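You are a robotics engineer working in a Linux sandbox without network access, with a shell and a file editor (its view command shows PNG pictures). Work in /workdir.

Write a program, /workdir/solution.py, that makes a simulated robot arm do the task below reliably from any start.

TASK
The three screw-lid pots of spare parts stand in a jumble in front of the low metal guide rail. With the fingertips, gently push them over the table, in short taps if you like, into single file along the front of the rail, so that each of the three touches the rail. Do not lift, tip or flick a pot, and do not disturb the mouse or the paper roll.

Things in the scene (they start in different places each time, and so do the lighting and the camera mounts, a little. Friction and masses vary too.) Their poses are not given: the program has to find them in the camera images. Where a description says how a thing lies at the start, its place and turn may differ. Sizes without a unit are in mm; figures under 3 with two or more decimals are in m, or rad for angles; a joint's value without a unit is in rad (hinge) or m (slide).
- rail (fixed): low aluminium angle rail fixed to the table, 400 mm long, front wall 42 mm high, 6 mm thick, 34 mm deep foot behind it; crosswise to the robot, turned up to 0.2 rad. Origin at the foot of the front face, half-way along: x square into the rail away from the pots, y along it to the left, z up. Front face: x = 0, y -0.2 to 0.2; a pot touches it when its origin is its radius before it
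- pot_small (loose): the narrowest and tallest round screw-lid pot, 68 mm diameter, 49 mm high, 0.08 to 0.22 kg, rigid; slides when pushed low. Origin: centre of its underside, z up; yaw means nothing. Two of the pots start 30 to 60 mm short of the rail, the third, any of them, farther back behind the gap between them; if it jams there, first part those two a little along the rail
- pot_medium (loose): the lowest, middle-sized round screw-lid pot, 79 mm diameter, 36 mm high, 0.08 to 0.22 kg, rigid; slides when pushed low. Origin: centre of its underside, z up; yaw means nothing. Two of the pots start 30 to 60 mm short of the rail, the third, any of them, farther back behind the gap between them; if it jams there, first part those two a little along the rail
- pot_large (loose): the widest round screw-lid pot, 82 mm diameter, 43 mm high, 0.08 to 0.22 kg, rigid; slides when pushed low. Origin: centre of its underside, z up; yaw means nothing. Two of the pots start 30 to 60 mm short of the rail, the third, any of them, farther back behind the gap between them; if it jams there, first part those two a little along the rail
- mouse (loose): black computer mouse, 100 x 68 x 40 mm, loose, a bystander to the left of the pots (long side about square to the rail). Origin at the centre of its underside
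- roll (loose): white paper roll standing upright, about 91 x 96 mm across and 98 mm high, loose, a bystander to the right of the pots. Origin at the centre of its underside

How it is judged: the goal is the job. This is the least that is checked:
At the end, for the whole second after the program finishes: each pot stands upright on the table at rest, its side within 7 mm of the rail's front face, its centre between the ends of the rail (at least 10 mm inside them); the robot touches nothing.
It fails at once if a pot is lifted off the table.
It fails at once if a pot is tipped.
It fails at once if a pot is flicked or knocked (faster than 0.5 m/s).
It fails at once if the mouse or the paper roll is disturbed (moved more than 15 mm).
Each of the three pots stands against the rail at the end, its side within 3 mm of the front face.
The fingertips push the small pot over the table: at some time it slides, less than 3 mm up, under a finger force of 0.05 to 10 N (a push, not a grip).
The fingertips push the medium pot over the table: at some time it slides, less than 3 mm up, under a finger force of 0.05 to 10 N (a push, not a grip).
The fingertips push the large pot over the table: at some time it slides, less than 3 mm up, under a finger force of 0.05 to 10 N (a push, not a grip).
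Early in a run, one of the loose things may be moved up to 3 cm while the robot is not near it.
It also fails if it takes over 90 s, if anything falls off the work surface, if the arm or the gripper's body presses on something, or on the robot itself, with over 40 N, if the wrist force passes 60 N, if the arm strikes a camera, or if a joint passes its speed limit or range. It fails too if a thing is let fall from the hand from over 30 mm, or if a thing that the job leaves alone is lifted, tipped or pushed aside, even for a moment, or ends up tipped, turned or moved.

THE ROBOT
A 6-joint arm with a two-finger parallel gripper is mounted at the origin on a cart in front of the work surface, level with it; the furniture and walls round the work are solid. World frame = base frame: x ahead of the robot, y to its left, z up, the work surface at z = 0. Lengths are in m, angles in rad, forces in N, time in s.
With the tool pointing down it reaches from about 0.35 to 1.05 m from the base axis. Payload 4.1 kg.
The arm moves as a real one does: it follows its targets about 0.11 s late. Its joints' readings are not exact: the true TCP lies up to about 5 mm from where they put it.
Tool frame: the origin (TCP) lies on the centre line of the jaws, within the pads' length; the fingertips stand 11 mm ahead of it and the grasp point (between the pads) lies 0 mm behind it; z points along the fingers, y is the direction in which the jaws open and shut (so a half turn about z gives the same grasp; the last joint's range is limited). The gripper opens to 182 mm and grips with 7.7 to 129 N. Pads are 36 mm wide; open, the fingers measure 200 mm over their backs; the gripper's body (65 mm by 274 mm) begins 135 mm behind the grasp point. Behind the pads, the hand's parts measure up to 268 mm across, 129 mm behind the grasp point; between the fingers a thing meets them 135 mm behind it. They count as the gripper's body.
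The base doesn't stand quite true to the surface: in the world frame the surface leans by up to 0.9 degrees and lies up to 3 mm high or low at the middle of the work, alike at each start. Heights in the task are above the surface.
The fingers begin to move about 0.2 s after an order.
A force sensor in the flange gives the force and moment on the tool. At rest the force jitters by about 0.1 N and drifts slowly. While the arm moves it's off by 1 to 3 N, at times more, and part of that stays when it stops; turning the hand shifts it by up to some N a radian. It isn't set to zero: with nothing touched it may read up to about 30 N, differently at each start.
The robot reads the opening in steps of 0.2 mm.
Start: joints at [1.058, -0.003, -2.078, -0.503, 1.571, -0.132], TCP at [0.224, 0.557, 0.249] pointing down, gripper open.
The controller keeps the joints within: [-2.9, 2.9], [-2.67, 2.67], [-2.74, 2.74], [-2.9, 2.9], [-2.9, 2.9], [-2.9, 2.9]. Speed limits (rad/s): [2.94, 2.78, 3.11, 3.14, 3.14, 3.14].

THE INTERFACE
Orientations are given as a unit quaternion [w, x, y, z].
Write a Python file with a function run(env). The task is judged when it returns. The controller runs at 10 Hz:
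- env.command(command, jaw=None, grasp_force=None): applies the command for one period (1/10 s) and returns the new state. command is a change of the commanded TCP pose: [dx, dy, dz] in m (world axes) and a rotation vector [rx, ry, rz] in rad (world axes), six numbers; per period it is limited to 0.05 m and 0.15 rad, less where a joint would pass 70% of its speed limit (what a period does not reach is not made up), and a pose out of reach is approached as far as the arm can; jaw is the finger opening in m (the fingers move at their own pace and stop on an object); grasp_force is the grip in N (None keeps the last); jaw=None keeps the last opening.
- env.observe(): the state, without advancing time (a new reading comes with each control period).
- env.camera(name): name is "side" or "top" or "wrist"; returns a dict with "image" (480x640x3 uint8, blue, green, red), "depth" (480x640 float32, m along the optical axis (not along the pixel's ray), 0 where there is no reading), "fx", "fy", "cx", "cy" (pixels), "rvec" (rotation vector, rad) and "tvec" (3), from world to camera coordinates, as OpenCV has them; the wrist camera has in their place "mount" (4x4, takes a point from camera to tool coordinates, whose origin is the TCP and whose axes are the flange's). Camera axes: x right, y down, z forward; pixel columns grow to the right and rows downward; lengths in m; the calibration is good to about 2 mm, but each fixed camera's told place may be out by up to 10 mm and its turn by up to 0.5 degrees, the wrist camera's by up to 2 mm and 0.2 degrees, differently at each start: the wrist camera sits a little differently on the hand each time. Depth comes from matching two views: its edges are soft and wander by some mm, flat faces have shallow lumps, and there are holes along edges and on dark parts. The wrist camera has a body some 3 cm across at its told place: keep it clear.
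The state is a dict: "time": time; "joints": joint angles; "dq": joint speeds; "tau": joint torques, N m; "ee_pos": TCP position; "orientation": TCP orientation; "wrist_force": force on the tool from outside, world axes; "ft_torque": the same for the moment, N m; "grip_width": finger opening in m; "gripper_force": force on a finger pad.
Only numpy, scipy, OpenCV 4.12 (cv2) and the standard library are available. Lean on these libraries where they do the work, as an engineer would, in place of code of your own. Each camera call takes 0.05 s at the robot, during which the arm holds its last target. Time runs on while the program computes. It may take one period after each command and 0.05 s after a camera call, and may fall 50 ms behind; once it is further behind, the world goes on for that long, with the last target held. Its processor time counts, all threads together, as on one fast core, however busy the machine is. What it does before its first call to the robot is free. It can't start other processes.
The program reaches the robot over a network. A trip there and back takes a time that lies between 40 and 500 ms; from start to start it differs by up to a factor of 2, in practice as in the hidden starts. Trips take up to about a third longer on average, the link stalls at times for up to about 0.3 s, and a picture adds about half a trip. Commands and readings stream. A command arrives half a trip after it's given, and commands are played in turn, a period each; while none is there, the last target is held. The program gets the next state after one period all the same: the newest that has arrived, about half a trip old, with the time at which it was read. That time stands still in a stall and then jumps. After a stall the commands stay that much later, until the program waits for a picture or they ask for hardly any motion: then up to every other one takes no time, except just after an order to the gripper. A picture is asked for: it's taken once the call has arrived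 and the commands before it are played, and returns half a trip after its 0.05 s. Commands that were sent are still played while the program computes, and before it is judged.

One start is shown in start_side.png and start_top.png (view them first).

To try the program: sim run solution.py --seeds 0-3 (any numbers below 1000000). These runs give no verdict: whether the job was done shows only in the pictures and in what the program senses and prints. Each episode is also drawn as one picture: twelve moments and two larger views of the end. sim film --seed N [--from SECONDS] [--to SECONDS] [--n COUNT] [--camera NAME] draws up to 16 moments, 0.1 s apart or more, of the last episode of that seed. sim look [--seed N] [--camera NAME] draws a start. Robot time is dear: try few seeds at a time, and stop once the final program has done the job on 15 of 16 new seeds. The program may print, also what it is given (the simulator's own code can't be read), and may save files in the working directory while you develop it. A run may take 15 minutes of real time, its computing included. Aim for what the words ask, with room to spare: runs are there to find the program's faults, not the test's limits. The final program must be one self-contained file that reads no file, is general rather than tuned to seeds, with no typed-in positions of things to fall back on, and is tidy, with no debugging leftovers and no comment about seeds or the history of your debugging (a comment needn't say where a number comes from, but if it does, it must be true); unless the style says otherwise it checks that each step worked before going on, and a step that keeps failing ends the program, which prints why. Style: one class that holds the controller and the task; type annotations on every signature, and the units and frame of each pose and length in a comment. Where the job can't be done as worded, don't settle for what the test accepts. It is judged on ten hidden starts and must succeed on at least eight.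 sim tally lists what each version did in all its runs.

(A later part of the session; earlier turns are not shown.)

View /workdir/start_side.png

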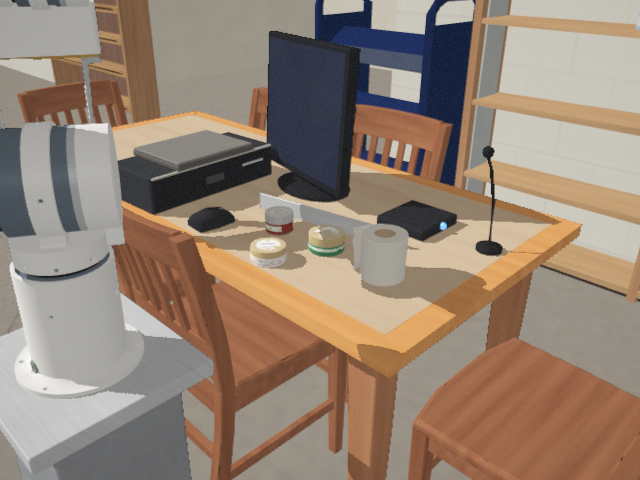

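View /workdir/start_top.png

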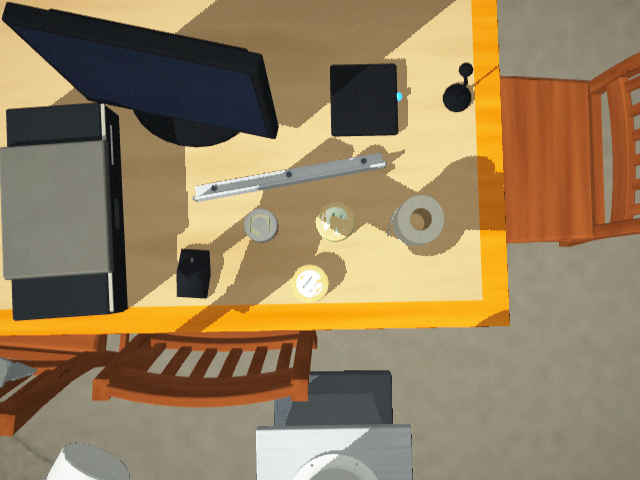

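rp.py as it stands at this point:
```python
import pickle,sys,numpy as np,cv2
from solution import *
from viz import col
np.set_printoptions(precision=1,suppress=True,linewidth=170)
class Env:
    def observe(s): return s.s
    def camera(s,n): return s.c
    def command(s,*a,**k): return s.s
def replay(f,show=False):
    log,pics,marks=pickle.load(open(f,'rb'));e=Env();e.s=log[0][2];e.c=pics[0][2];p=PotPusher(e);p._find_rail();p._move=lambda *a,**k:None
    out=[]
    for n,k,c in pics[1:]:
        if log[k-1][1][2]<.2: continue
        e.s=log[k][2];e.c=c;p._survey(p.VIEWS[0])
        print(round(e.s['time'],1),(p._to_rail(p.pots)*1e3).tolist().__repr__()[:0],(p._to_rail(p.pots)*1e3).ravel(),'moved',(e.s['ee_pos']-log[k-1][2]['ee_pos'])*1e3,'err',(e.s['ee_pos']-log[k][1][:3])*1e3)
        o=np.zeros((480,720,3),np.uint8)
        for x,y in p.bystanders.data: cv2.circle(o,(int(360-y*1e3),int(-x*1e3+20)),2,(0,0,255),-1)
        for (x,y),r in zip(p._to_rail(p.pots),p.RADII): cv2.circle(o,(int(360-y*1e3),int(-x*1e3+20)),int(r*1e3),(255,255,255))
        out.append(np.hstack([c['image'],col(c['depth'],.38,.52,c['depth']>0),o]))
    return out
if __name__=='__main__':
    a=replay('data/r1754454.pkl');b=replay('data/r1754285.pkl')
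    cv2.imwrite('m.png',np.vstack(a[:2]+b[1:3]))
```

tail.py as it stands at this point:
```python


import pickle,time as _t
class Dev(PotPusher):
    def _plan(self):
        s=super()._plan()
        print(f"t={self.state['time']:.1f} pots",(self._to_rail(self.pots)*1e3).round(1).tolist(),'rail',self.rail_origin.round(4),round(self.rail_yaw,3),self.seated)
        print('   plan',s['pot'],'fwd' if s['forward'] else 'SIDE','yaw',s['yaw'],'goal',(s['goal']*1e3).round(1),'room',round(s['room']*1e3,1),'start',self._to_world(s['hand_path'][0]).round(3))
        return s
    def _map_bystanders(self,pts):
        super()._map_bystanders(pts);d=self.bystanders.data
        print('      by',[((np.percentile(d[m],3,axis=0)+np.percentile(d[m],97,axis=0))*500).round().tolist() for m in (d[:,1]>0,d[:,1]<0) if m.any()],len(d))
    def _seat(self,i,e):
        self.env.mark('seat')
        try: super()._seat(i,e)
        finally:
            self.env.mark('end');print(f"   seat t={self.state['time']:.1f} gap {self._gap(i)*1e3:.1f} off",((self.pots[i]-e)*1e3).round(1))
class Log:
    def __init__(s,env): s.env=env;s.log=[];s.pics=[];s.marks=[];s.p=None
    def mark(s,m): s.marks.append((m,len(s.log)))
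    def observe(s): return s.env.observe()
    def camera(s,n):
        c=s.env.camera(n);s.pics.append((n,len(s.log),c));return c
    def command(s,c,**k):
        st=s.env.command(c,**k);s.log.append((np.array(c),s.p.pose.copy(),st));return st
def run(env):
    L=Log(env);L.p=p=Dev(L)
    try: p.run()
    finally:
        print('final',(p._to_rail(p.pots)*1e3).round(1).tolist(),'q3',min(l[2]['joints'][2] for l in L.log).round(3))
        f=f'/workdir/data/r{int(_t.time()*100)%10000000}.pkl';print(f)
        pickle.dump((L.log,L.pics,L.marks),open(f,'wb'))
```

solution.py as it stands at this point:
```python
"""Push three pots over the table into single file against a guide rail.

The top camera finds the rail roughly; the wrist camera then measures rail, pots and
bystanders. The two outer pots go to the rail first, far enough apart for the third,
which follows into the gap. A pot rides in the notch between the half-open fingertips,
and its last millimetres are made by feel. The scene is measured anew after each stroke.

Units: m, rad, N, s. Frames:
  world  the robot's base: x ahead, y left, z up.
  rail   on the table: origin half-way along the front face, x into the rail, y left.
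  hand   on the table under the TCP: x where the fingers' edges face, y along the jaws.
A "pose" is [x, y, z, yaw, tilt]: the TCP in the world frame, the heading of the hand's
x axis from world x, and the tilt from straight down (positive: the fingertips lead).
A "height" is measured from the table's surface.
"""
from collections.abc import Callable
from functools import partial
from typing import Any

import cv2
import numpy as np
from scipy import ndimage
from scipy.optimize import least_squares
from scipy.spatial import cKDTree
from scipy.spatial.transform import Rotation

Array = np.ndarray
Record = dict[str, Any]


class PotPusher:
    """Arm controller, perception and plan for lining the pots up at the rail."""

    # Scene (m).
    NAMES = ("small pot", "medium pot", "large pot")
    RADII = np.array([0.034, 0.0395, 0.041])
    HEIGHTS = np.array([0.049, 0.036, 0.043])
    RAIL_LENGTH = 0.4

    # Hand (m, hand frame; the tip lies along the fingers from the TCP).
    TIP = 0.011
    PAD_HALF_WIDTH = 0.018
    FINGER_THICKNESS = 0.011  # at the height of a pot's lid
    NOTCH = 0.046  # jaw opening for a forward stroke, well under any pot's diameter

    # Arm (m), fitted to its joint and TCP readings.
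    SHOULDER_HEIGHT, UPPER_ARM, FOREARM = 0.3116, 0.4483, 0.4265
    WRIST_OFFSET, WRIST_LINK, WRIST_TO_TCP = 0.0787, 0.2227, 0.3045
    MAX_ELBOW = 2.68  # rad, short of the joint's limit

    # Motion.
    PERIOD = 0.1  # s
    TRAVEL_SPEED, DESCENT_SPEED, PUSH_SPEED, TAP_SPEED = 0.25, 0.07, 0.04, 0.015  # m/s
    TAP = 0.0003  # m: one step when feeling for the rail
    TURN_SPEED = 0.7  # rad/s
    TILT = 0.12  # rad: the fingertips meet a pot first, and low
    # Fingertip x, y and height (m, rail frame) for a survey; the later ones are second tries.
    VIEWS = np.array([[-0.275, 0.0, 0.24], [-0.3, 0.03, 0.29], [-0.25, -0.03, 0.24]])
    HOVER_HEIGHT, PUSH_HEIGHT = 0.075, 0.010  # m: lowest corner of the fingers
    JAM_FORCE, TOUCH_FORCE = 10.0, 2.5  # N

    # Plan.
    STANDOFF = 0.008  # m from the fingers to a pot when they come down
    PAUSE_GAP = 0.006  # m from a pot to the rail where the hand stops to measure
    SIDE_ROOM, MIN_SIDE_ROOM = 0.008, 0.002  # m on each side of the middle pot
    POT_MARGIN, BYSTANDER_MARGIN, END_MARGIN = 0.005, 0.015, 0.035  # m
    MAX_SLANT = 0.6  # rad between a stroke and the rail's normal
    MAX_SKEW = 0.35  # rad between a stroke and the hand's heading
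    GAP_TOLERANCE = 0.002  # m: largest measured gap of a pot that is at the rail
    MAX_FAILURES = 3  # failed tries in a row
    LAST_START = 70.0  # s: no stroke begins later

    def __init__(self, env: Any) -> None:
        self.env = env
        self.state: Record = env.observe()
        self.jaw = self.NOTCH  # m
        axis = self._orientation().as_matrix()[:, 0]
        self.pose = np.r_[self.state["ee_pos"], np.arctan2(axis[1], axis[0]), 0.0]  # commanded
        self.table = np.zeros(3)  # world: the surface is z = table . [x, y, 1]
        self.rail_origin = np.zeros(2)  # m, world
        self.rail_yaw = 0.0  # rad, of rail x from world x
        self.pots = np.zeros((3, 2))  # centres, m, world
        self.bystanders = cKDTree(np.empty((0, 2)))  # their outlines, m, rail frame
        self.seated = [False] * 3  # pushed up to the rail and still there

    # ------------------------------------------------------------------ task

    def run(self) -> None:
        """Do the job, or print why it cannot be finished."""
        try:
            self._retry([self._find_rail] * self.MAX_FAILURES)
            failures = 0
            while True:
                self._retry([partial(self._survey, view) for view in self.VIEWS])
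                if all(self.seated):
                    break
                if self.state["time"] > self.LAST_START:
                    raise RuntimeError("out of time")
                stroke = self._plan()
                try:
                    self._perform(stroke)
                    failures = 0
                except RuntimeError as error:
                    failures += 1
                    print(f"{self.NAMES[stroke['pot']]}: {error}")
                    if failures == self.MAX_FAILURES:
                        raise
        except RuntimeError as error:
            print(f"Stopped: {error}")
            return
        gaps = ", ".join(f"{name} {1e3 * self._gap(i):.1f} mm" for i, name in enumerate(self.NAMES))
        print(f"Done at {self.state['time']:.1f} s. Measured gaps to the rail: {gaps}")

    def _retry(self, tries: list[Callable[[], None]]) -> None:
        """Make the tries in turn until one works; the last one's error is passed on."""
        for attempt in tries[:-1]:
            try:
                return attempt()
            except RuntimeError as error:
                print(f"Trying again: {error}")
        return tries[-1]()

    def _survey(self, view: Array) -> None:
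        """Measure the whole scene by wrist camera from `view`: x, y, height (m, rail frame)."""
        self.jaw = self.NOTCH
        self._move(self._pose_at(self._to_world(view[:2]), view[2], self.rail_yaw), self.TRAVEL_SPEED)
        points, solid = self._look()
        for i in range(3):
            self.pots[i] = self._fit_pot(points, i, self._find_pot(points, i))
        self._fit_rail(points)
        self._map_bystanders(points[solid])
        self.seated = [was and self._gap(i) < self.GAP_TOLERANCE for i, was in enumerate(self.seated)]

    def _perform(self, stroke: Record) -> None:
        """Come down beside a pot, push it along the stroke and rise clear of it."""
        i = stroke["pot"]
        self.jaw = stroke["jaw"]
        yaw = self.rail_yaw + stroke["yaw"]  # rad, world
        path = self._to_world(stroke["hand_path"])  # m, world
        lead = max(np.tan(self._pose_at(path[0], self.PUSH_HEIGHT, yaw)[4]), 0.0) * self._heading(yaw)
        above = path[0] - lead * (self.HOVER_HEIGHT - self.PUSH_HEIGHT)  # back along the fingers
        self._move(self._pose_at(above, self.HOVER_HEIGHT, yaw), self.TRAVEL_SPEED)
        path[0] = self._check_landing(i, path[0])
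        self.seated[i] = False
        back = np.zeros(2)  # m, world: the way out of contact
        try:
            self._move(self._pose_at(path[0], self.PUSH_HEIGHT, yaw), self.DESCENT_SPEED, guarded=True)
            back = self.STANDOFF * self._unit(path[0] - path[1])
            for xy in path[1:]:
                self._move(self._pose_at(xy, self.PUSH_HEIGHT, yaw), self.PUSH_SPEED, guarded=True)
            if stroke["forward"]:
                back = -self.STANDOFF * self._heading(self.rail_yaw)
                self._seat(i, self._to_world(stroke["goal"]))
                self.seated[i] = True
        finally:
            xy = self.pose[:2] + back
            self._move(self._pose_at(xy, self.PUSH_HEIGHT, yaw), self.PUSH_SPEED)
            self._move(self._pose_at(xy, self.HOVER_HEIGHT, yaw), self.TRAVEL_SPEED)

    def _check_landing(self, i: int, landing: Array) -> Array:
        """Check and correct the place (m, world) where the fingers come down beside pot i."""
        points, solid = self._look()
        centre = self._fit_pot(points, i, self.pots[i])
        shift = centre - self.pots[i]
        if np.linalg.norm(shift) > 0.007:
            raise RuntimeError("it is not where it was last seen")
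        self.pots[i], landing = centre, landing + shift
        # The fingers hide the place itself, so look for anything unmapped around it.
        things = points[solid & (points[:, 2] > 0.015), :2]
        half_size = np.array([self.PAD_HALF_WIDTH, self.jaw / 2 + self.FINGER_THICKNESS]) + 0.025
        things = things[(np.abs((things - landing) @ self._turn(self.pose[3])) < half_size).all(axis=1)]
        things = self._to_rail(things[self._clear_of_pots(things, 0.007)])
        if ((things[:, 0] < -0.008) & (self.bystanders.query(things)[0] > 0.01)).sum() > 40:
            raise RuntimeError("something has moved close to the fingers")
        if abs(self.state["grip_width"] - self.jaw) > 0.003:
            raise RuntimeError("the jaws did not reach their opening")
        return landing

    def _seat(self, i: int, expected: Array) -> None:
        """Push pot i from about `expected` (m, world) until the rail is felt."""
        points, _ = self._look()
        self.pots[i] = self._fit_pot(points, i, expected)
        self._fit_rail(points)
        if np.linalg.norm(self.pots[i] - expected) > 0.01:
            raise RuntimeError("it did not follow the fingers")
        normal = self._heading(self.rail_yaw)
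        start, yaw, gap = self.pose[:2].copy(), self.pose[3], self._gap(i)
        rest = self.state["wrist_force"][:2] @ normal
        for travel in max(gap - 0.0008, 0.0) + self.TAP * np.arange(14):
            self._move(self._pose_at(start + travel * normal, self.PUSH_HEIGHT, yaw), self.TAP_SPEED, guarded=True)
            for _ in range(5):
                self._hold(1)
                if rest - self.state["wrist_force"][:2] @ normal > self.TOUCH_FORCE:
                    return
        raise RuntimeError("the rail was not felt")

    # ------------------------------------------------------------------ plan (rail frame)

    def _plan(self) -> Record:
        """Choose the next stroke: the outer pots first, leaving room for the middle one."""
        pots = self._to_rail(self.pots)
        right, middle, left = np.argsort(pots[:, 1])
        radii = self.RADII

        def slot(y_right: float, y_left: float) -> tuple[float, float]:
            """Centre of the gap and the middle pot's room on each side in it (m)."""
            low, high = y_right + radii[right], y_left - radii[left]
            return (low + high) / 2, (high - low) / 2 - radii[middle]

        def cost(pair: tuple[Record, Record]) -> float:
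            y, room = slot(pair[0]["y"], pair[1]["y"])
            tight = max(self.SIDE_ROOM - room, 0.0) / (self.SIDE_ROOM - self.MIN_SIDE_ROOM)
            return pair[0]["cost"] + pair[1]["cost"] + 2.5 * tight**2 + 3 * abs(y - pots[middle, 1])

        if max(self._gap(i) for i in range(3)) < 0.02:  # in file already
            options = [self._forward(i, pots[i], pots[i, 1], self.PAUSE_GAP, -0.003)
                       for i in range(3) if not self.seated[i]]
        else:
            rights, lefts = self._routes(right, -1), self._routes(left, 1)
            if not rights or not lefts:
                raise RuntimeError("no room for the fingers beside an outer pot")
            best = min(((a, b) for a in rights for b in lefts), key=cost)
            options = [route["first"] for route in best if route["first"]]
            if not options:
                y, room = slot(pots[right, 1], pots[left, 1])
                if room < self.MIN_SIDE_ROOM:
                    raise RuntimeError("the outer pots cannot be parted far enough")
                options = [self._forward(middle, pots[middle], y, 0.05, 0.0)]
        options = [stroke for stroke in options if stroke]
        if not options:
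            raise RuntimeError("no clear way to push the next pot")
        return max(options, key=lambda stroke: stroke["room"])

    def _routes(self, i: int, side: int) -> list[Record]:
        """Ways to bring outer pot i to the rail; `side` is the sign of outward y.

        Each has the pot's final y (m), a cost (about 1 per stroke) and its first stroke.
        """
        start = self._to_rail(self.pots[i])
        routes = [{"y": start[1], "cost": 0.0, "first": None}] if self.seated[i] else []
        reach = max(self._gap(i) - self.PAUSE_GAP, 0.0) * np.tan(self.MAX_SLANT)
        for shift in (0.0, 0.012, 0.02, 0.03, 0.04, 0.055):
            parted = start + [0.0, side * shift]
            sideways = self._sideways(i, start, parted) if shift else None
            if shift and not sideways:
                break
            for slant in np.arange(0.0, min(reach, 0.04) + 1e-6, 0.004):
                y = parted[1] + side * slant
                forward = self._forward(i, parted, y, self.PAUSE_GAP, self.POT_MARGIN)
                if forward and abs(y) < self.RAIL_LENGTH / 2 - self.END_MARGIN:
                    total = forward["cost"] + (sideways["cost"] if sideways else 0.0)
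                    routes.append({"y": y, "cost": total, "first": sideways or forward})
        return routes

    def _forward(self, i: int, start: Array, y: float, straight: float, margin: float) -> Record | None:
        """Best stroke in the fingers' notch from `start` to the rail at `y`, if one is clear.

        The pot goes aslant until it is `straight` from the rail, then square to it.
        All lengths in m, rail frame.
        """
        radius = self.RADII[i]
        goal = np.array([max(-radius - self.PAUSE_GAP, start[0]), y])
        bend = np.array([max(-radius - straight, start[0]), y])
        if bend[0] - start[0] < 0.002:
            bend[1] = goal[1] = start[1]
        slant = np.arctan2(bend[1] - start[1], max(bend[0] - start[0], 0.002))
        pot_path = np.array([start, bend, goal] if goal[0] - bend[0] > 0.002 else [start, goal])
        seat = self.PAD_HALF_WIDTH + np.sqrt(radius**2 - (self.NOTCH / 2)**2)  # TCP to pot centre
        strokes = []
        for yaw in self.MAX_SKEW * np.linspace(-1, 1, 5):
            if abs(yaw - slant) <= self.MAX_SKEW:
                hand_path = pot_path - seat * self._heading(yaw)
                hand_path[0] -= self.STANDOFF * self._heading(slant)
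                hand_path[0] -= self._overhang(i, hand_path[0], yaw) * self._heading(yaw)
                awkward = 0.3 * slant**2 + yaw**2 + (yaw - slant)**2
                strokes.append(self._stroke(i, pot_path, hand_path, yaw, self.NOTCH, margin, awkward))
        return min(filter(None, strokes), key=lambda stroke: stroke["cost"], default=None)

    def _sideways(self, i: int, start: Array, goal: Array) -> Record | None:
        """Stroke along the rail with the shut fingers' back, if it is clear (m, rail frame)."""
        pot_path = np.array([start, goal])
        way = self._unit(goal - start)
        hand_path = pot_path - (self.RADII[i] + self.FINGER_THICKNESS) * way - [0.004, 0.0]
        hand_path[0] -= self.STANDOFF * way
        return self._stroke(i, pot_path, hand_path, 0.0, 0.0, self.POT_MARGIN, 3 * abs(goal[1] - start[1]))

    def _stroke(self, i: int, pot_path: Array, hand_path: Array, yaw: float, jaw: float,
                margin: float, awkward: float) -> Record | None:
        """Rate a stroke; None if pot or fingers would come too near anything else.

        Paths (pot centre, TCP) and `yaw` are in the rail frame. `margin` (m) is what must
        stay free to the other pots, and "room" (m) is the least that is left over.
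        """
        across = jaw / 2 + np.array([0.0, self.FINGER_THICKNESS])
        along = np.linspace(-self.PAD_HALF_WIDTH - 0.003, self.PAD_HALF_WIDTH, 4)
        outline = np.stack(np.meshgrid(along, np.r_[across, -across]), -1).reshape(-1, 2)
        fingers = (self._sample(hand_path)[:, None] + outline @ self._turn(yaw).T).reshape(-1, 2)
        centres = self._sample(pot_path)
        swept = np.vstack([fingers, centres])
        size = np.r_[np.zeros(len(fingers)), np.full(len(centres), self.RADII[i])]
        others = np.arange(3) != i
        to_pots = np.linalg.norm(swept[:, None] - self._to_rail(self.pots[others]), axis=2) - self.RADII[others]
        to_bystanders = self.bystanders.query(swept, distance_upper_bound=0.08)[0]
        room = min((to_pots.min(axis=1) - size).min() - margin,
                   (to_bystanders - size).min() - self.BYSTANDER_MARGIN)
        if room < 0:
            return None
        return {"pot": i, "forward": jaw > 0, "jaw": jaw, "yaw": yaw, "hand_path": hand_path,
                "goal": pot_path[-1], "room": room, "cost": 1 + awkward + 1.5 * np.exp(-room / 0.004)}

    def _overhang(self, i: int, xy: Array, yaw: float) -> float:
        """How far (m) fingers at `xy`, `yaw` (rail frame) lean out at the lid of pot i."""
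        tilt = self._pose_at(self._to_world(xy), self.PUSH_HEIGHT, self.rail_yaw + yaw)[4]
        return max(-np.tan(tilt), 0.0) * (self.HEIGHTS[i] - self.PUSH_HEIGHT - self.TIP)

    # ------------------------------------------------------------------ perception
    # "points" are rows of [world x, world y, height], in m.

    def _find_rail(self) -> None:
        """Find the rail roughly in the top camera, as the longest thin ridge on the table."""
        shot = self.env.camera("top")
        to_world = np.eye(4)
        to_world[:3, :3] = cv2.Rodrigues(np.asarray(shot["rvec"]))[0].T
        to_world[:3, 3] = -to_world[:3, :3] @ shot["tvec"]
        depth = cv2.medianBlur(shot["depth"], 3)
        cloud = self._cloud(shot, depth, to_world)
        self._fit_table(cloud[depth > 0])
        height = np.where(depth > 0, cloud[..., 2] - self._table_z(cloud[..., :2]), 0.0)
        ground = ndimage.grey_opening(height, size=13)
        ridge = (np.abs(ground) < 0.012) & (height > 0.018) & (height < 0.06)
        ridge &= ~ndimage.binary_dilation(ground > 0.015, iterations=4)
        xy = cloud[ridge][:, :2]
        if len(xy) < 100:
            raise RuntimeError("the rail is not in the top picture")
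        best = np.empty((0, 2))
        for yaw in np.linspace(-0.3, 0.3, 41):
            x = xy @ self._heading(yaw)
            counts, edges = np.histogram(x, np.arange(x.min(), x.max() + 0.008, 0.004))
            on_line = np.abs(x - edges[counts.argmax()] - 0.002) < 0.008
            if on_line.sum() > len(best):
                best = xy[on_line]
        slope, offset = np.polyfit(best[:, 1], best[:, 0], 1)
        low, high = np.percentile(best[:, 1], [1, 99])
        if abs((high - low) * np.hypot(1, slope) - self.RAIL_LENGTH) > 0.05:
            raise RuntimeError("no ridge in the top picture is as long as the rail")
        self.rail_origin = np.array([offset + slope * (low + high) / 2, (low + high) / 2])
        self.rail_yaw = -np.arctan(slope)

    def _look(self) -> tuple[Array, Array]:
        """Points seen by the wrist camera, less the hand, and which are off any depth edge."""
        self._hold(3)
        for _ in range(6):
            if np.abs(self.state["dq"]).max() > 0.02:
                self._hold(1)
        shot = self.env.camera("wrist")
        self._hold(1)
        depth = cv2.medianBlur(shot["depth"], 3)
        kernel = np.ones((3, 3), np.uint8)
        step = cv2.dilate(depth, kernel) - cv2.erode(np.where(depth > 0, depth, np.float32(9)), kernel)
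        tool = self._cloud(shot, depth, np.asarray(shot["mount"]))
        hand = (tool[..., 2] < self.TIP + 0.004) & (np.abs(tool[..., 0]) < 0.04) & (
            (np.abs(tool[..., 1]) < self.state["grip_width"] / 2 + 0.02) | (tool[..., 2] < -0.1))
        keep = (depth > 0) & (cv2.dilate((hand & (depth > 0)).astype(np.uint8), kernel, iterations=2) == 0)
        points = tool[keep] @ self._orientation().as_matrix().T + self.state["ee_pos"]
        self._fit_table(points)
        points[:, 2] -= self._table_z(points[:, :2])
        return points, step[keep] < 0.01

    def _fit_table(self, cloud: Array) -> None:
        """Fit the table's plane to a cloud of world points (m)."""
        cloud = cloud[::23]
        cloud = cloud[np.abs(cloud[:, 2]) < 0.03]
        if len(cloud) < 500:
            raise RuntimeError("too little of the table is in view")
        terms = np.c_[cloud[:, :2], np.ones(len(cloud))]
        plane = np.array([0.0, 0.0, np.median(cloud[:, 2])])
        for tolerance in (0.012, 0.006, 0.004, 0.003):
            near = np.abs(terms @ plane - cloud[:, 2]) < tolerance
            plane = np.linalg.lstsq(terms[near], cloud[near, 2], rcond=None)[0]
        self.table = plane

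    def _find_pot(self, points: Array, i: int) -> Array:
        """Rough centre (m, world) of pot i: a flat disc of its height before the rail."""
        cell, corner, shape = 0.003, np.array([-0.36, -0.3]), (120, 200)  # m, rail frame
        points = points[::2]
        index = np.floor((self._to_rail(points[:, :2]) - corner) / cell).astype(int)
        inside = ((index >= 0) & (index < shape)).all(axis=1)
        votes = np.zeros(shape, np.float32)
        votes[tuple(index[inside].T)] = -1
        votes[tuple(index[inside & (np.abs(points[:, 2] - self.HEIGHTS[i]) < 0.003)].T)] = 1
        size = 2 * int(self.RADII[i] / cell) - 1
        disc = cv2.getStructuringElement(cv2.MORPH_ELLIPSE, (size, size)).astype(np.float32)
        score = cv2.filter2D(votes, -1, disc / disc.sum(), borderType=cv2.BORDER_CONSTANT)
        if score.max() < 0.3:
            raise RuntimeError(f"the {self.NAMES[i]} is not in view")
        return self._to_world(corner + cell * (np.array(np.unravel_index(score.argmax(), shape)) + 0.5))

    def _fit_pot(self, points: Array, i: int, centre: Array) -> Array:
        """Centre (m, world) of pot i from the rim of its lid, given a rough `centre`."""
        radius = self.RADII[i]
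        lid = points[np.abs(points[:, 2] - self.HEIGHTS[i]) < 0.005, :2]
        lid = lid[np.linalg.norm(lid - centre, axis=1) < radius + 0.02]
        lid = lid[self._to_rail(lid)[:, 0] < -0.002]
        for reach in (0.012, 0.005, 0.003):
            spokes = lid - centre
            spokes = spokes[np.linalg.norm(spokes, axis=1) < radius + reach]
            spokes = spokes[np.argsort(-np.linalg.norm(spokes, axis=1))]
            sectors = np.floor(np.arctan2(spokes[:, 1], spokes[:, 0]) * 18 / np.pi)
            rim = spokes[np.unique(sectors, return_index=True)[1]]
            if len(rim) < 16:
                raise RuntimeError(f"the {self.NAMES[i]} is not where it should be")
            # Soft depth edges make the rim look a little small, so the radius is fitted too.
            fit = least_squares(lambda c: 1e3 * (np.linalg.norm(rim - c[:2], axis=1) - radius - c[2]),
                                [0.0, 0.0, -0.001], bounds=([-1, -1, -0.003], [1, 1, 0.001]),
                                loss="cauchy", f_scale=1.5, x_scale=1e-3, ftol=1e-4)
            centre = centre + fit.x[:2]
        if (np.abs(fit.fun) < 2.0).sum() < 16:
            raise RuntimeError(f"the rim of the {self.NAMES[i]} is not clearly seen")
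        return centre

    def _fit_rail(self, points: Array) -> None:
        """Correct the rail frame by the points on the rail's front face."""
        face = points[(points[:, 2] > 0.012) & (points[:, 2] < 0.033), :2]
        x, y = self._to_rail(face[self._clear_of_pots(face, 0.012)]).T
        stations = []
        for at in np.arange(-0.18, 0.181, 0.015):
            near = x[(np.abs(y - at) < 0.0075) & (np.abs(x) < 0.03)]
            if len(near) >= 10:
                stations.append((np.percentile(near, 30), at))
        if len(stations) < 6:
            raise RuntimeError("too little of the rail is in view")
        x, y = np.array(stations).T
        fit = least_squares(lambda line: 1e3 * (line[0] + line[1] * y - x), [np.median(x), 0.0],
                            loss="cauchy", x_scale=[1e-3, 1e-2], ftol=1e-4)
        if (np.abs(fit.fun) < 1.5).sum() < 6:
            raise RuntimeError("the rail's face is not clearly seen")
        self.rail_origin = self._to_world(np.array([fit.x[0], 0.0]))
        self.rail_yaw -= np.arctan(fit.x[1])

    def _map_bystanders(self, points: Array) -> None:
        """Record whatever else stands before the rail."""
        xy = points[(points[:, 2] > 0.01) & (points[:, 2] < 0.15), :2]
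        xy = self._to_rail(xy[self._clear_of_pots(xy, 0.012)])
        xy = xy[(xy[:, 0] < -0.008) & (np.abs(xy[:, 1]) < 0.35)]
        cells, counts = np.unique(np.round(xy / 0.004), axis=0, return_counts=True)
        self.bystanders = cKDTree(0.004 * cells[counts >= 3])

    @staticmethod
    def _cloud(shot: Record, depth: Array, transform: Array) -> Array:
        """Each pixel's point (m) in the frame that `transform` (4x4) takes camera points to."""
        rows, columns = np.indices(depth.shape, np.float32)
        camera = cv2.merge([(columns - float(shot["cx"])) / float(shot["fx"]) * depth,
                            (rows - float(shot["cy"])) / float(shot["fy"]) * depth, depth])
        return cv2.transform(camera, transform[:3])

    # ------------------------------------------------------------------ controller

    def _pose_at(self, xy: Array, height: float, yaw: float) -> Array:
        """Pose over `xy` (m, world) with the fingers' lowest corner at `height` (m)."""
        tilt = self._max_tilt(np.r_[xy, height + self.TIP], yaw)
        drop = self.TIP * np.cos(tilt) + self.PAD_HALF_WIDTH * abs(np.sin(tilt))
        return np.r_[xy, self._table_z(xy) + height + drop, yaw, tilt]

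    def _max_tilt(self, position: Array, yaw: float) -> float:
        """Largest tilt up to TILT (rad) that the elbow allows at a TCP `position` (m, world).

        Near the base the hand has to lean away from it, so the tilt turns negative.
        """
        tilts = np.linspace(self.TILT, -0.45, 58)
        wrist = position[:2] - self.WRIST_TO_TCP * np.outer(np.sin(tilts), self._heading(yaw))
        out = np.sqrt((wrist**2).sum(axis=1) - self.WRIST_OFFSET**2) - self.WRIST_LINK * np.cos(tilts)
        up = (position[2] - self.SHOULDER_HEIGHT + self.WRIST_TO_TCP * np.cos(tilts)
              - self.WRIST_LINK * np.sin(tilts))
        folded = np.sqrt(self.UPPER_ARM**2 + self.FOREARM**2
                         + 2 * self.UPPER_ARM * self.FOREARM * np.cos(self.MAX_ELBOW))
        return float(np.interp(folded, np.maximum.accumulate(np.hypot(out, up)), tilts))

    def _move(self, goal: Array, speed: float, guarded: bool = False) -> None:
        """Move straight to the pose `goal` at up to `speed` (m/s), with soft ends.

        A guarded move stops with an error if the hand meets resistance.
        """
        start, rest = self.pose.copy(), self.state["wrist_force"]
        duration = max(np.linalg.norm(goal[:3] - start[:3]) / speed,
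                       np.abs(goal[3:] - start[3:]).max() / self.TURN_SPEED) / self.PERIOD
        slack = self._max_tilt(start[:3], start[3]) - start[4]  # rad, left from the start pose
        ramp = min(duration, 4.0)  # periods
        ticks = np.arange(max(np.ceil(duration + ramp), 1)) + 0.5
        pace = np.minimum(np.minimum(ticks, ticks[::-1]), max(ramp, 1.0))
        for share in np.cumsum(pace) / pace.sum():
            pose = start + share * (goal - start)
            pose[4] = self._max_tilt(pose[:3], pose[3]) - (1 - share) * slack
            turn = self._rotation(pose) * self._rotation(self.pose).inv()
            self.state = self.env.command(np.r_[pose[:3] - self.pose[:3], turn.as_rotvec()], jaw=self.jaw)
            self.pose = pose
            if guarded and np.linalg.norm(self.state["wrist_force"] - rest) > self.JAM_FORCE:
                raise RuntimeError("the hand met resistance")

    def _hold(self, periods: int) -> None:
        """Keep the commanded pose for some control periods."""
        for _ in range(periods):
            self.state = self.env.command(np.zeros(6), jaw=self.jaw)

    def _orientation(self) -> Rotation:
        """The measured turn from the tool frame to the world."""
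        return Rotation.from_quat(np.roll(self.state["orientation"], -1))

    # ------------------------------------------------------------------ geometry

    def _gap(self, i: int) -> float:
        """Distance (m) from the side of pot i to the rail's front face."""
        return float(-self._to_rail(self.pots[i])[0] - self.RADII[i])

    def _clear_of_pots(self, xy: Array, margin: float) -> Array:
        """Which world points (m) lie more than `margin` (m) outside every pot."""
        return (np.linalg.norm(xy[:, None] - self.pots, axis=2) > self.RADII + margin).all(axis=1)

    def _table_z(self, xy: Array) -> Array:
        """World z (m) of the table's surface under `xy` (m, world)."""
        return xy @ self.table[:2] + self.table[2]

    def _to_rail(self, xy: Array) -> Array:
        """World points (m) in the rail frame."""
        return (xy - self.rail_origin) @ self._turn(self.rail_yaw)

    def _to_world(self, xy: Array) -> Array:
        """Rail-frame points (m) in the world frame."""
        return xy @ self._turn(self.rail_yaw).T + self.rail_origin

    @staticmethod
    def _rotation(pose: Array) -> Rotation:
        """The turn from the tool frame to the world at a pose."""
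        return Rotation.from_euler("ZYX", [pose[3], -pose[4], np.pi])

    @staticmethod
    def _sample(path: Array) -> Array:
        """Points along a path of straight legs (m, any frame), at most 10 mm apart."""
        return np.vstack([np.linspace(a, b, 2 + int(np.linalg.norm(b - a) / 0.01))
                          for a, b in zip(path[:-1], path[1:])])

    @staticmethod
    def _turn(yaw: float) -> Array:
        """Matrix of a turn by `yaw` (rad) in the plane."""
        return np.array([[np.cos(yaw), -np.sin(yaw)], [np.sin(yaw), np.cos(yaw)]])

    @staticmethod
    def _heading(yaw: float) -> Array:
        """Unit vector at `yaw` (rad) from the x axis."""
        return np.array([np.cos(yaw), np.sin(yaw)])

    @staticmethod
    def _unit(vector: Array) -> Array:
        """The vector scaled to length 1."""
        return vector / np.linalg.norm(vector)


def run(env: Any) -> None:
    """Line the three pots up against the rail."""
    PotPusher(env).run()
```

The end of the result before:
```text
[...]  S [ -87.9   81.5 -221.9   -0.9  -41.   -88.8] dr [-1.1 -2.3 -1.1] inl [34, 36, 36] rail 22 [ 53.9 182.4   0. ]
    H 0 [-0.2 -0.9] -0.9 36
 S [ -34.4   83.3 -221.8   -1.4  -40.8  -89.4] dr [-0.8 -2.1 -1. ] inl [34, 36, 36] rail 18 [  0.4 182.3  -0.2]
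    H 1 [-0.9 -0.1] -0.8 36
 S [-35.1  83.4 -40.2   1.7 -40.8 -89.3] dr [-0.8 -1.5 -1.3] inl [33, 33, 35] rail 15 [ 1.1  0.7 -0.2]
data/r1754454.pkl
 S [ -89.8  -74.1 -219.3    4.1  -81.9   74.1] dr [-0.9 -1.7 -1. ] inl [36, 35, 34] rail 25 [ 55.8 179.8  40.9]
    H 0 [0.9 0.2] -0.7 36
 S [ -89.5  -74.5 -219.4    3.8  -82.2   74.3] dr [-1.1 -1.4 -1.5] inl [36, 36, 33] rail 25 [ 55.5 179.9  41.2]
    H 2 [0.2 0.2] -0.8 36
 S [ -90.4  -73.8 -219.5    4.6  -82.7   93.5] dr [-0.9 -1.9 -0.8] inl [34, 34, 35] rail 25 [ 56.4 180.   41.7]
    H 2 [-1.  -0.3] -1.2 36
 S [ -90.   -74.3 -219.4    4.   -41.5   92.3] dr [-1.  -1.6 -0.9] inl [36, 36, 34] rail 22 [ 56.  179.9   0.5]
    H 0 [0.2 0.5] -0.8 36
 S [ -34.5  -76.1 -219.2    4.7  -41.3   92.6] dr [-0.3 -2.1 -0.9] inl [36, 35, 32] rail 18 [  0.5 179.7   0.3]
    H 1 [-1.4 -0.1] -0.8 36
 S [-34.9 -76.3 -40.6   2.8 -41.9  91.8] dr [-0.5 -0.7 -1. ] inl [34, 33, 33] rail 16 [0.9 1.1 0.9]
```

```bash
cd /workdir; cat > rp3.py <<'E'
from rp import *
import glob
for f in sorted(glob.glob('data/r*.pkl')):
    print(f)
    log,pics,marks=pickle.load(open(f,'rb'));e=Env();e.s=log[0][2];e.c=pics[0][2];p=PotPusher(e);p._find_rail();p._move=lambda *a,**k:None
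    for n,k,c in pics[1:]:
        e.s=log[k][2];e.c=c;z=log[k-1][1][2];pose=log[k][1]
        d=cv2.medianBlur(c['depth'],3);T=p._cloud(c,d,c['mount'])[d>0]
        m=(T[:,2]>-.05)&(T[:,2]<-.01)&(abs(T[:,0])<.03)&(abs(T[:,1])<.04)
        ex=[np.percentile(T[m&(T[:,1]*s>0),0],80) for s in(1,-1)]
        if z>.2: p._survey(p.VIEWS[0]);e0=np.array(ex)*1e3
        elif z<.05:
            g=pose[:2]+.05*p._heading(pose[3]);i=np.argmin(np.linalg.norm(p.pots-g,axis=1)+np.array([p._gap(j)<.003 for j in range(3)])+(0 if k<len(log)*.75 else 0))
            if np.linalg.norm(p.pots[i]-g)>.07: i=int(np.argmax([p._gap(j) for j in range(3)]))
            pts,_=p._look();c1=p._fit_pot(pts,i,g)
            q=(c1-e.s['ee_pos'][:2])@p._turn(pose[3]);q[0]-=np.sqrt(p.RADII[i]**2-.023**2)
            print('  pot',i,'eff edge,y',q*1e3,'seen',np.array(ex)*1e3,'survey',e0,'diff',round(q[0]*1e3-e0.mean(),1))
E
python3 rp3.py
```

```text
data/r1706944.pkl
  pot 1 eff edge,y [17.2 -1. ] seen [22.9 22.8] survey [16.2 15.8] diff 1.1
  pot 2 eff edge,y [16.8 -0.7] seen [26.  24.8] survey [16.1 15.8] diff 0.9
  pot 0 eff edge,y [16.6 -0.8] seen [25.8 24.7] survey [16.5 15.7] diff 0.5
data/r1724247.pkl
  pot 0 eff edge,y [19.2 -1.8] seen [25.6 24.3] survey [18.2 17.8] diff 1.3
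  pot 1 eff edge,y [18.9 -1.6] seen [18.5 18.1] survey [18.1 18. ] diff 0.8
  pot 2 eff edge,y [18.5 -1.7] seen [26.3 25. ] survey [18.4 17.8] diff 0.4
data/r1724888.pkl
  pot 0 eff edge,y [16.1 -1.9] seen [25.5 24.3] survey [16.4 16.2] diff -0.2
  pot 2 eff edge,y [16.8 -2. ] seen [25.9 24.7] survey [16.3 16.2] diff 0.6
  pot 1 eff edge,y [16.7 -1.3] seen [20.7 21.3] survey [16.3 16.1] diff 0.4
data/r1726431.pkl
  pot 2 eff edge,y [17.4 -1.3] seen [26.  24.8] survey [17.4 16.5] diff 0.5
  pot 0 eff edge,y [17.2 -1.4] seen [25.6 24.7] survey [17.3 16.8] diff 0.2
  pot 1 eff edge,y [17.9 -0.7] seen [17.5 17.6] survey [17.4 16.7] diff 0.8
data/r1754285.pkl
  pot 2 eff edge,y [15.9  0.1] seen [26. 25.] survey [16.  15.3] diff 0.2
  pot 0 eff edge,y [15.4 -0.1] seen [25.6 24.4] survey [15.8 15.1] diff -0.0
  pot 1 eff edge,y [16.8  0.4] seen [21.3 21.4] survey [16.  15.4] diff 1.1
data/r1754454.pkl
  pot 2 eff edge,y [15.2 -2. ] seen [25.6 24.5] survey [14.9 15. ] diff 0.3
  pot 0 eff edge,y [15.1 -1.5] seen [25.5 24.4] survey [15.  14.8] diff 0.2
  pot 1 eff edge,y [16.2 -1.5] seen [19.3 20.1] survey [14.8 15.2] diff 1.2
```

```bash
cd /workdir; python3 - <<'E'
s=open('solution.py').read()
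def rep(a,b):
    global s
    assert s.count(a)==1,a
    s=s.replace(a,b)
rep("[-1, -1, -0.003]","[-1, -1, -0.004]")
rep("        self.table = np.zeros(3)","        self.edge = self.PAD_HALF_WIDTH  # m: hand x of the fingers' pushing edges\n        self.table = np.zeros(3)")
rep("""        points, solid = self._look()
        for i in range(3):""","""        points, solid, hand = self._look()
        self._measure_fingers(hand)
        for i in range(3):""")
rep("        points, solid = self._look()\n        centre","        points, solid, _ = self._look()\n        centre")
rep("points, _ = self._look()","points, _, _ = self._look()")
rep('''    def _look(self) -> tuple[Array, Array]:
        """Points seen by the wrist camera, less the hand, and which are off any depth edge."""''',
'''    def _look(self) -> tuple[Array, Array, Array]:
        """Take a wrist picture once the arm is still.

        Returns the scene's points, which of them are off any depth edge, and the hand's
        own points (m, tool frame).
        """''')
rep("""        hand = (tool[..., 2] < self.TIP + 0.004) & (np.abs(tool[..., 0]) < 0.04) & (""","""        hand = (depth > 0) & (tool[..., 2] < self.TIP + 0.004) & (np.abs(tool[..., 0]) < 0.04) & (""")
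rep("cv2.dilate((hand & (depth > 0)).astype(np.uint8)","cv2.dilate(hand.astype(np.uint8)")
rep("        return points, step[keep] < 0.01\n",'''        return points, step[keep] < 0.01, tool[hand]

    def _measure_fingers(self, hand: Array) -> None:
        """Find the pushing edges in the `hand` points (m, tool frame), camera error and all."""
        pads = hand[(hand[:, 2] > -0.05) & (hand[:, 2] < -0.01)]
        edge = np.percentile(pads[:, 0], 80) if len(pads) > 100 else np.inf
        if abs(edge - self.PAD_HALF_WIDTH) > 0.007:
            raise RuntimeError("the fingers are not seen where they should be")
        self.edge = float(edge)
''')
rep("""        seat = self.PAD_HALF_WIDTH + np.sqrt(radius**2 - (self.NOTCH / 2)**2)  # TCP to pot centre
""","")
rep("""                hand_path = pot_path - seat * self._heading(yaw)
""","""                hand_path = pot_path - self._notch_depth(i) * self._heading(yaw)
                hand_path[-1, 0] -= max(start[0] + radius + self.PAUSE_GAP, 0.0)  # if nearer already
""")
rep("along = np.linspace(-self.PAD_HALF_WIDTH - 0.003, self.PAD_HALF_WIDTH, 4)","along = self.edge - np.linspace(0.0, 2 * self.PAD_HALF_WIDTH + 0.002, 4)")
rep('''    def _overhang(self''','''    def _notch_depth(self, i: int) -> float:
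        """Distance (m, hand x) from the TCP to the centre of pot i riding in the notch."""
        return self.edge + np.sqrt(self.RADII[i]**2 - (self.NOTCH / 2)**2)

    def _overhang(self''')
rep("""        start, yaw, gap = self.pose[:2].copy(), self.pose[3], self._gap(i)
""","""        start, yaw = self.pose[:2].copy(), self.pose[3]
        notch_gap = -self._to_rail(start + self._notch_depth(i) * self._heading(yaw))[0] - self.RADII[i]
        free = max(self._gap(i) - 0.0008, notch_gap - 0.003, 0.0)  # m to go before feeling begins
""")
rep("for travel in max(gap - 0.0008, 0.0) + self.TAP * np.arange(14):","for travel in free + self.TAP * np.arange(20):")
rep("STANDOFF = 0.008","STANDOFF = 0.009")
open('solution.py','w').write(s)
E
export OMP_NUM_THREADS=1; for k in 0 1 2 3; do python3 mc.py ${k}000 ${k}120 & done; wait; sed -n 25,215p solution.py; awk 'length>110' solution.py
```

```text
2058 no room for the fingers beside an outer pot  [[-78.0, 63.0], [-99.0, -45.0], [-206.0, -10.0]] [[-78.0, 63.0], [-99.0, -45.0], [-206.0, -10.0]]
Counter({'FFF': 108, 'FSFF': 10, 'no room for the fingers beside an outer pot': 1, 'SFFF': 1}) 0.368274450302124
Counter({'FFF': 112, 'FSFF': 8}) 0.3151886463165283
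Counter({'FFF': 107, 'FSFF': 12, 'SFFF': 1}) 0.36808323860168457
Counter({'FFF': 111, 'FSFF': 6, 'SFFF': 3}) 0.3099672794342041
from scipy.spatial.transform import Rotation

Array = np.ndarray
Record = dict[str, Any]


class PotPusher:
    """Arm controller, perception and plan for lining the pots up at the rail."""

    # Scene (m).
    NAMES = ("small pot", "medium pot", "large pot")
    RADII = np.array([0.034, 0.0395, 0.041])
    HEIGHTS = np.array([0.049, 0.036, 0.043])
    RAIL_LENGTH = 0.4

    # Hand (m, hand frame; the tip lies along the fingers from the TCP).
    TIP = 0.011
    PAD_HALF_WIDTH = 0.018
    FINGER_THICKNESS = 0.011  # at the height of a pot's lid
    NOTCH = 0.046  # jaw opening for a forward stroke, well under any pot's diameter

    # Arm (m), fitted to its joint and TCP readings.
    SHOULDER_HEIGHT, UPPER_ARM, FOREARM = 0.3116, 0.4483, 0.4265
    WRIST_OFFSET, WRIST_LINK, WRIST_TO_TCP = 0.0787, 0.2227, 0.3045
    MAX_ELBOW = 2.68  # rad, short of the joint's limit

    # Motion.
    PERIOD = 0.1  # s
    TRAVEL_SPEED, DESCENT_SPEED, PUSH_SPEED, TAP_SPEED = 0.25, 0.07, 0.04, 0.015  # m/s
    TAP = 0.0003  # m: one step when feeling for the rail
    TURN_SPEED = 0.7  # rad/s
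    TILT = 0.12  # rad: the fingertips meet a pot first, and low
    # Fingertip x, y and height (m, rail frame) for a survey; the later ones are second tries.
    VIEWS = np.array([[-0.275, 0.0, 0.24], [-0.3, 0.03, 0.29], [-0.25, -0.03, 0.24]])
    HOVER_HEIGHT, PUSH_HEIGHT = 0.075, 0.010  # m: lowest corner of the fingers
    JAM_FORCE, TOUCH_FORCE = 10.0, 2.5  # N

    # Plan.
    STANDOFF = 0.009  # m from the fingers to a pot when they come down
    PAUSE_GAP = 0.006  # m from a pot to the rail where the hand stops to measure
    SIDE_ROOM, MIN_SIDE_ROOM = 0.008, 0.002  # m on each side of the middle pot
    POT_MARGIN, BYSTANDER_MARGIN, END_MARGIN = 0.005, 0.015, 0.035  # m
    MAX_SLANT = 0.6  # rad between a stroke and the rail's normal
    MAX_SKEW = 0.35  # rad between a stroke and the hand's heading
    GAP_TOLERANCE = 0.002  # m: largest measured gap of a pot that is at the rail
    MAX_FAILURES = 3  # failed tries in a row
    LAST_START = 70.0  # s: no stroke begins later

    def __init__(self, env: Any) -> None:
        self.env = env
        self.state: Record = env.observe()
        self.jaw = self.NOTCH  # m
        axis = self._orientation().as_matrix()[:, 0]
        self.pose = np.r_[self.state["ee_pos"], np.arctan2(axis[1], axis[0]), 0.0]  # commanded
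        self.edge = self.PAD_HALF_WIDTH  # m: hand x of the fingers' pushing edges
        self.table = np.zeros(3)  # world: the surface is z = table . [x, y, 1]
        self.rail_origin = np.zeros(2)  # m, world
        self.rail_yaw = 0.0  # rad, of rail x from world x
        self.pots = np.zeros((3, 2))  # centres, m, world
        self.bystanders = cKDTree(np.empty((0, 2)))  # their outlines, m, rail frame
        self.seated = [False] * 3  # pushed up to the rail and still there

    # ------------------------------------------------------------------ task

    def run(self) -> None:
        """Do the job, or print why it cannot be finished."""
        try:
            self._retry([self._find_rail] * self.MAX_FAILURES)
            failures = 0
            while True:
                self._retry([partial(self._survey, view) for view in self.VIEWS])
                if all(self.seated):
                    break
                if self.state["time"] > self.LAST_START:
                    raise RuntimeError("out of time")
                stroke = self._plan()
                try:
                    self._perform(stroke)
                    failures = 0
                except RuntimeError as error:
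                    failures += 1
                    print(f"{self.NAMES[stroke['pot']]}: {error}")
                    if failures == self.MAX_FAILURES:
                        raise
        except RuntimeError as error:
            print(f"Stopped: {error}")
            return
        gaps = ", ".join(f"{name} {1e3 * self._gap(i):.1f} mm" for i, name in enumerate(self.NAMES))
        print(f"Done at {self.state['time']:.1f} s. Measured gaps to the rail: {gaps}")

    def _retry(self, tries: list[Callable[[], None]]) -> None:
        """Make the tries in turn until one works; the last one's error is passed on."""
        for attempt in tries[:-1]:
            try:
                return attempt()
            except RuntimeError as error:
                print(f"Trying again: {error}")
        return tries[-1]()

    def _survey(self, view: Array) -> None:
        """Measure the whole scene by wrist camera from `view`: x, y, height (m, rail frame)."""
        self.jaw = self.NOTCH
        self._move(self._pose_at(self._to_world(view[:2]), view[2], self.rail_yaw), self.TRAVEL_SPEED)
        points, solid, hand = self._look()
        self._measure_fingers(hand)
        for i in range(3):
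            self.pots[i] = self._fit_pot(points, i, self._find_pot(points, i))
        self._fit_rail(points)
        self._map_bystanders(points[solid])
        self.seated = [was and self._gap(i) < self.GAP_TOLERANCE for i, was in enumerate(self.seated)]

    def _perform(self, stroke: Record) -> None:
        """Come down beside a pot, push it along the stroke and rise clear of it."""
        i = stroke["pot"]
        self.jaw = stroke["jaw"]
        yaw = self.rail_yaw + stroke["yaw"]  # rad, world
        path = self._to_world(stroke["hand_path"])  # m, world
        lead = max(np.tan(self._pose_at(path[0], self.PUSH_HEIGHT, yaw)[4]), 0.0) * self._heading(yaw)
        above = path[0] - lead * (self.HOVER_HEIGHT - self.PUSH_HEIGHT)  # back along the fingers
        self._move(self._pose_at(above, self.HOVER_HEIGHT, yaw), self.TRAVEL_SPEED)
        path[0] = self._check_landing(i, path[0])
        self.seated[i] = False
        back = np.zeros(2)  # m, world: the way out of contact
        try:
            self._move(self._pose_at(path[0], self.PUSH_HEIGHT, yaw), self.DESCENT_SPEED, guarded=True)
            back = self.STANDOFF * self._unit(path[0] - path[1])
            for xy in path[1:]:
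                self._move(self._pose_at(xy, self.PUSH_HEIGHT, yaw), self.PUSH_SPEED, guarded=True)
            if stroke["forward"]:
                back = -self.STANDOFF * self._heading(self.rail_yaw)
                self._seat(i, self._to_world(stroke["goal"]))
                self.seated[i] = True
        finally:
            xy = self.pose[:2] + back
            self._move(self._pose_at(xy, self.PUSH_HEIGHT, yaw), self.PUSH_SPEED)
            self._move(self._pose_at(xy, self.HOVER_HEIGHT, yaw), self.TRAVEL_SPEED)

    def _check_landing(self, i: int, landing: Array) -> Array:
        """Check and correct the place (m, world) where the fingers come down beside pot i."""
        points, solid, _ = self._look()
        centre = self._fit_pot(points, i, self.pots[i])
        shift = centre - self.pots[i]
        if np.linalg.norm(shift) > 0.007:
            raise RuntimeError("it is not where it was last seen")
        self.pots[i], landing = centre, landing + shift
        # The fingers hide the place itself, so look for anything unmapped around it.
        things = points[solid & (points[:, 2] > 0.015), :2]
        half_size = np.array([self.PAD_HALF_WIDTH, self.jaw / 2 + self.FINGER_THICKNESS]) + 0.025
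        things = things[(np.abs((things - landing) @ self._turn(self.pose[3])) < half_size).all(axis=1)]
        things = self._to_rail(things[self._clear_of_pots(things, 0.007)])
        if ((things[:, 0] < -0.008) & (self.bystanders.query(things)[0] > 0.01)).sum() > 40:
            raise RuntimeError("something has moved close to the fingers")
        if abs(self.state["grip_width"] - self.jaw) > 0.003:
            raise RuntimeError("the jaws did not reach their opening")
        return landing

    def _seat(self, i: int, expected: Array) -> None:
        """Push pot i from about `expected` (m, world) until the rail is felt."""
        points, _, _ = self._look()
        self.pots[i] = self._fit_pot(points, i, expected)
        self._fit_rail(points)
        if np.linalg.norm(self.pots[i] - expected) > 0.01:
            raise RuntimeError("it did not follow the fingers")
        normal = self._heading(self.rail_yaw)
        start, yaw = self.pose[:2].copy(), self.pose[3]
        notch_gap = -self._to_rail(start + self._notch_depth(i) * self._heading(yaw))[0] - self.RADII[i]
        free = max(self._gap(i) - 0.0008, notch_gap - 0.003, 0.0)  # m to go before feeling begins
        rest = self.state["wrist_force"][:2] @ normal
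        for travel in free + self.TAP * np.arange(20):
            self._move(self._pose_at(start + travel * normal, self.PUSH_HEIGHT, yaw), self.TAP_SPEED, guarded=True)
            for _ in range(5):
                self._hold(1)
                if rest - self.state["wrist_force"][:2] @ normal > self.TOUCH_FORCE:
                    return
        raise RuntimeError("the rail was not felt")

    # ------------------------------------------------------------------ plan (rail frame)

    def _plan(self) -> Record:
        """Choose the next stroke: the outer pots first, leaving room for the middle one."""
        pots = self._to_rail(self.pots)
        right, middle, left = np.argsort(pots[:, 1])
        radii = self.RADII

        def slot(y_right: float, y_left: float) -> tuple[float, float]:
            """Centre of the gap and the middle pot's room on each side in it (m)."""
            low, high = y_right + radii[right], y_left - radii[left]
            return (low + high) / 2, (high - low) / 2 - radii[middle]

        def cost(pair: tuple[Record, Record]) -> float:
            y, room = slot(pair[0]["y"], pair[1]["y"])
            self._move(self._pose_at(start + travel * normal, self.PUSH_HEIGHT, yaw), self.TAP_SPEED, guarded=True)
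        to_pots = np.linalg.norm(swept[:, None] - self._to_rail(self.pots[others]), axis=2) - self.RADII[others]
```

```bash
cd /workdir; python3 - <<'E'
s=open('solution.py').read()
def rep(a,b):
    global s
    assert s.count(a)==1,a
    s=s.replace(a,b)
a=s.index("        back = np.zeros(2)  # m, world: the way out");b=s.index("    def _check_landing")
s=s[:a]+'''        try:
            self._move(self._pose_at(path[0], self.PUSH_HEIGHT, yaw), self.DESCENT_SPEED, guarded=True)
            self._push(stroke, path)
        finally:
            self._move(self._pose_at(self.pose[:2], self.HOVER_HEIGHT, yaw), self.TRAVEL_SPEED)

    def _push(self, stroke: Record, path: Array) -> None:
        """Take the lowered fingers along `path` (m, world), then back them off the pot."""
        try:
            for xy in path[1:]:
                self._slide(xy, self.PUSH_SPEED, guarded=True)
            if stroke["forward"]:
                self._seat(stroke["pot"], self._to_world(stroke["goal"]))
        except RuntimeError:
            back = path[0] - self.pose[:2]
            self._slide(self.pose[:2] + back * 0.03 / max(np.linalg.norm(back), 0.03), self.PUSH_SPEED)
            raise
        way = self._heading(self.rail_yaw) if stroke["forward"] else self._unit(path[-1] - path[0])
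        self._slide(self.pose[:2] - self.STANDOFF * way, self.PUSH_SPEED)

'''+s[b:]
rep("self._move(self._pose_at(start + travel * normal, self.PUSH_HEIGHT, yaw), self.TAP_SPEED, guarded=True)","self._slide(start + travel * normal, self.TAP_SPEED, guarded=True)")
rep("""self.TOUCH_FORCE:
                    return
""","""self.TOUCH_FORCE:
                    self.seated[i] = True
                    return
""")
rep('''    def _hold(self''','''    def _slide(self, xy: Array, speed: float, guarded: bool = False) -> None:
        """Move the lowered fingers over the table to `xy` (m, world) at up to `speed` (m/s)."""
        self._move(self._pose_at(xy, self.PUSH_HEIGHT, self.pose[3]), speed, guarded)

    def _hold(self''')
rep("""            if not rights or not lefts:
                raise RuntimeError("no room for the fingers beside an outer pot")
""","")
rep("""            if not options:
                y, room""","""            if not options and self.seated[right] and self.seated[left]:
                y, room""")
rep("""        Each has the pot's final y (m), a cost (about 1 per stroke) and its first stroke.
""","""        Each has the pot's final y (m), a cost (about 1 per stroke) and its first stroke.
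        Leaving the pot where it is costs nothing if it is seated, else it is the last resort.
""")
rep("""routes = [{"y": start[1], "cost": 0.0, "first": None}] if self.seated[i] else []""","""routes = [{"y": start[1], "cost": 0.0 if self.seated[i] else 1e3, "first": None}]""")
rep("""        to_pots = np.linalg.norm(swept[:, None] - self._to_rail(self.pots[others]), axis=2) - self.RADII[others]
""","""        to_centres = np.linalg.norm(swept[:, None] - self._to_rail(self.pots[others]), axis=2)
        to_pots = (to_centres - self.RADII[others]).min(axis=1)
""")
rep("""        room = min((to_pots.min(axis=1) - size).min() - margin,
                   (to_bystanders - size).min() - self.BYSTANDER_MARGIN)
""","""        room = min((to_pots - size).min() - margin, (to_bystanders - size).min() - self.BYSTANDER_MARGIN)
""")
open('solution.py','w').write(s)
t=open('tail.py').read().replace("d=self.bystanders.data","d=self.bystanders.data;d=d[(d[:,0]>-.29)&(abs(d[:,1])<.335)]");open('tail.py','w').write(t)
E
export OMP_NUM_THREADS=1; for k in 0 1 2 3; do python3 mc.py ${k}000 ${k}300 & done; wait
(cat solution.py tail.py; cat <<'E'
_pl=Dev._plan
def _plan2(self):
    if sum(self.seated)>=2: self.go=1
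    self.SIDE_ROOM=.008 if hasattr(self,'go') else -.03
    return _pl(self)
Dev._plan=_plan2
E
) > dev2.py; sim run dev2.py --seeds 5
```

```text
Counter({'FFF': 270, 'FSFF': 26, 'SFFF': 4}) 0.41809773445129395
Counter({'FFF': 275, 'FSFF': 20, 'SFFF': 5}) 0.42705750465393066
Counter({'FFF': 267, 'FSFF': 31, 'SFFF': 2}) 0.4446084499359131
Counter({'FFF': 269, 'FSFF': 28, 'SFFF': 3}) 0.4354710578918457
seed 5: ran (82.08 s, 0.06 s of it while the program computed)
  peaks (forces smoothed over 0.04 s; joint_speed as a share of its limit): {'wrist_N': 5.81, 'joint_speed': 0.34}
  printed:
          by [[-136.0, 222.0], [-155.0, -230.0]] 720
    t=3.5 pots [[-94.3, -68.9], [-93.8, 70.7], [-218.3, 15.8]] rail [0.6775 0.0439] -0.089 [False, False, False]
       plan 0 fwd yaw 0.0 goal [-40.  -68.9] room 26.5 start [ 0.525 -0.012]
       seat t=17.0 gap 5.6 off [ 0.7 -1.3]
          by [[-138.0, 222.0], [-156.0, -228.0]] 693
    t=20.6 pots [[-34.3, -71.4], [-93.7, 71.2], [-218.5, 15.6]] rail [0.678  0.0438] -0.089 [True, False, False]
       plan 1 fwd yaw 0.35 goal [-45.5  87.2] room 12.7 start [0.534 0.108]
       seat t=32.0 gap 5.0 off [ 0.8 -0.9]
          by [[-136.0, 221.0], [-156.0, -228.0]] 672
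    t=35.6 pots [[-33.9, -71.7], [-39.7, 86.1], [-218.6, 15.8]] rail [0.6775 0.0439] -0.089 [True, True, False]
       plan 1 SIDE yaw 0.0 goal [-39.7 106.1] room 48.4 start [0.636 0.074]
          by [[-138.0, 222.0], [-156.0, -227.0]] 707
    t=44.2 pots [[-33.9, -70.9], [-39.8, 103.9], [-218.4, 16.7]] rail [0.6774 0.0439] -0.088 [True, False, False]
       plan 1 fwd yaw 0.0 goal [-39.8 103.9] room 43.1 start [0.588 0.156]
       seat t=58.2 gap -0.3 off [ 0.5 -0.6]
          by [[-138.0, 222.0], [-155.0, -228.0]] 714
    t=61.9 pots [[-34.3, -71.2], [-39.2, 101.8], [-218.4, 15.8]] rail [0.6775 0.0439] -0.09 [True, True, False]
       plan 2 fwd yaw 0.0 goal [-47.   12.6] room 9.1 start [0.399 0.085]
       seat t=77.1 gap 5.9 off [ 0.  -1.3]
          by [[-138.0, 220.0], [-156.0, -226.0]] 735
    Done at 80.6 s. Measured gaps to the rail: small pot 0.6 mm, medium pot 0.1 mm, large pot 0.0 mm
    final [[-34.6, -71.8], [-39.6, 101.4], [-41.0, 11.1]] q3 -2.681
    /workdir/data/r1804528.pkl
seed 5 drawn, picture: /workdir/pics/film_12_5.png
1 run
```

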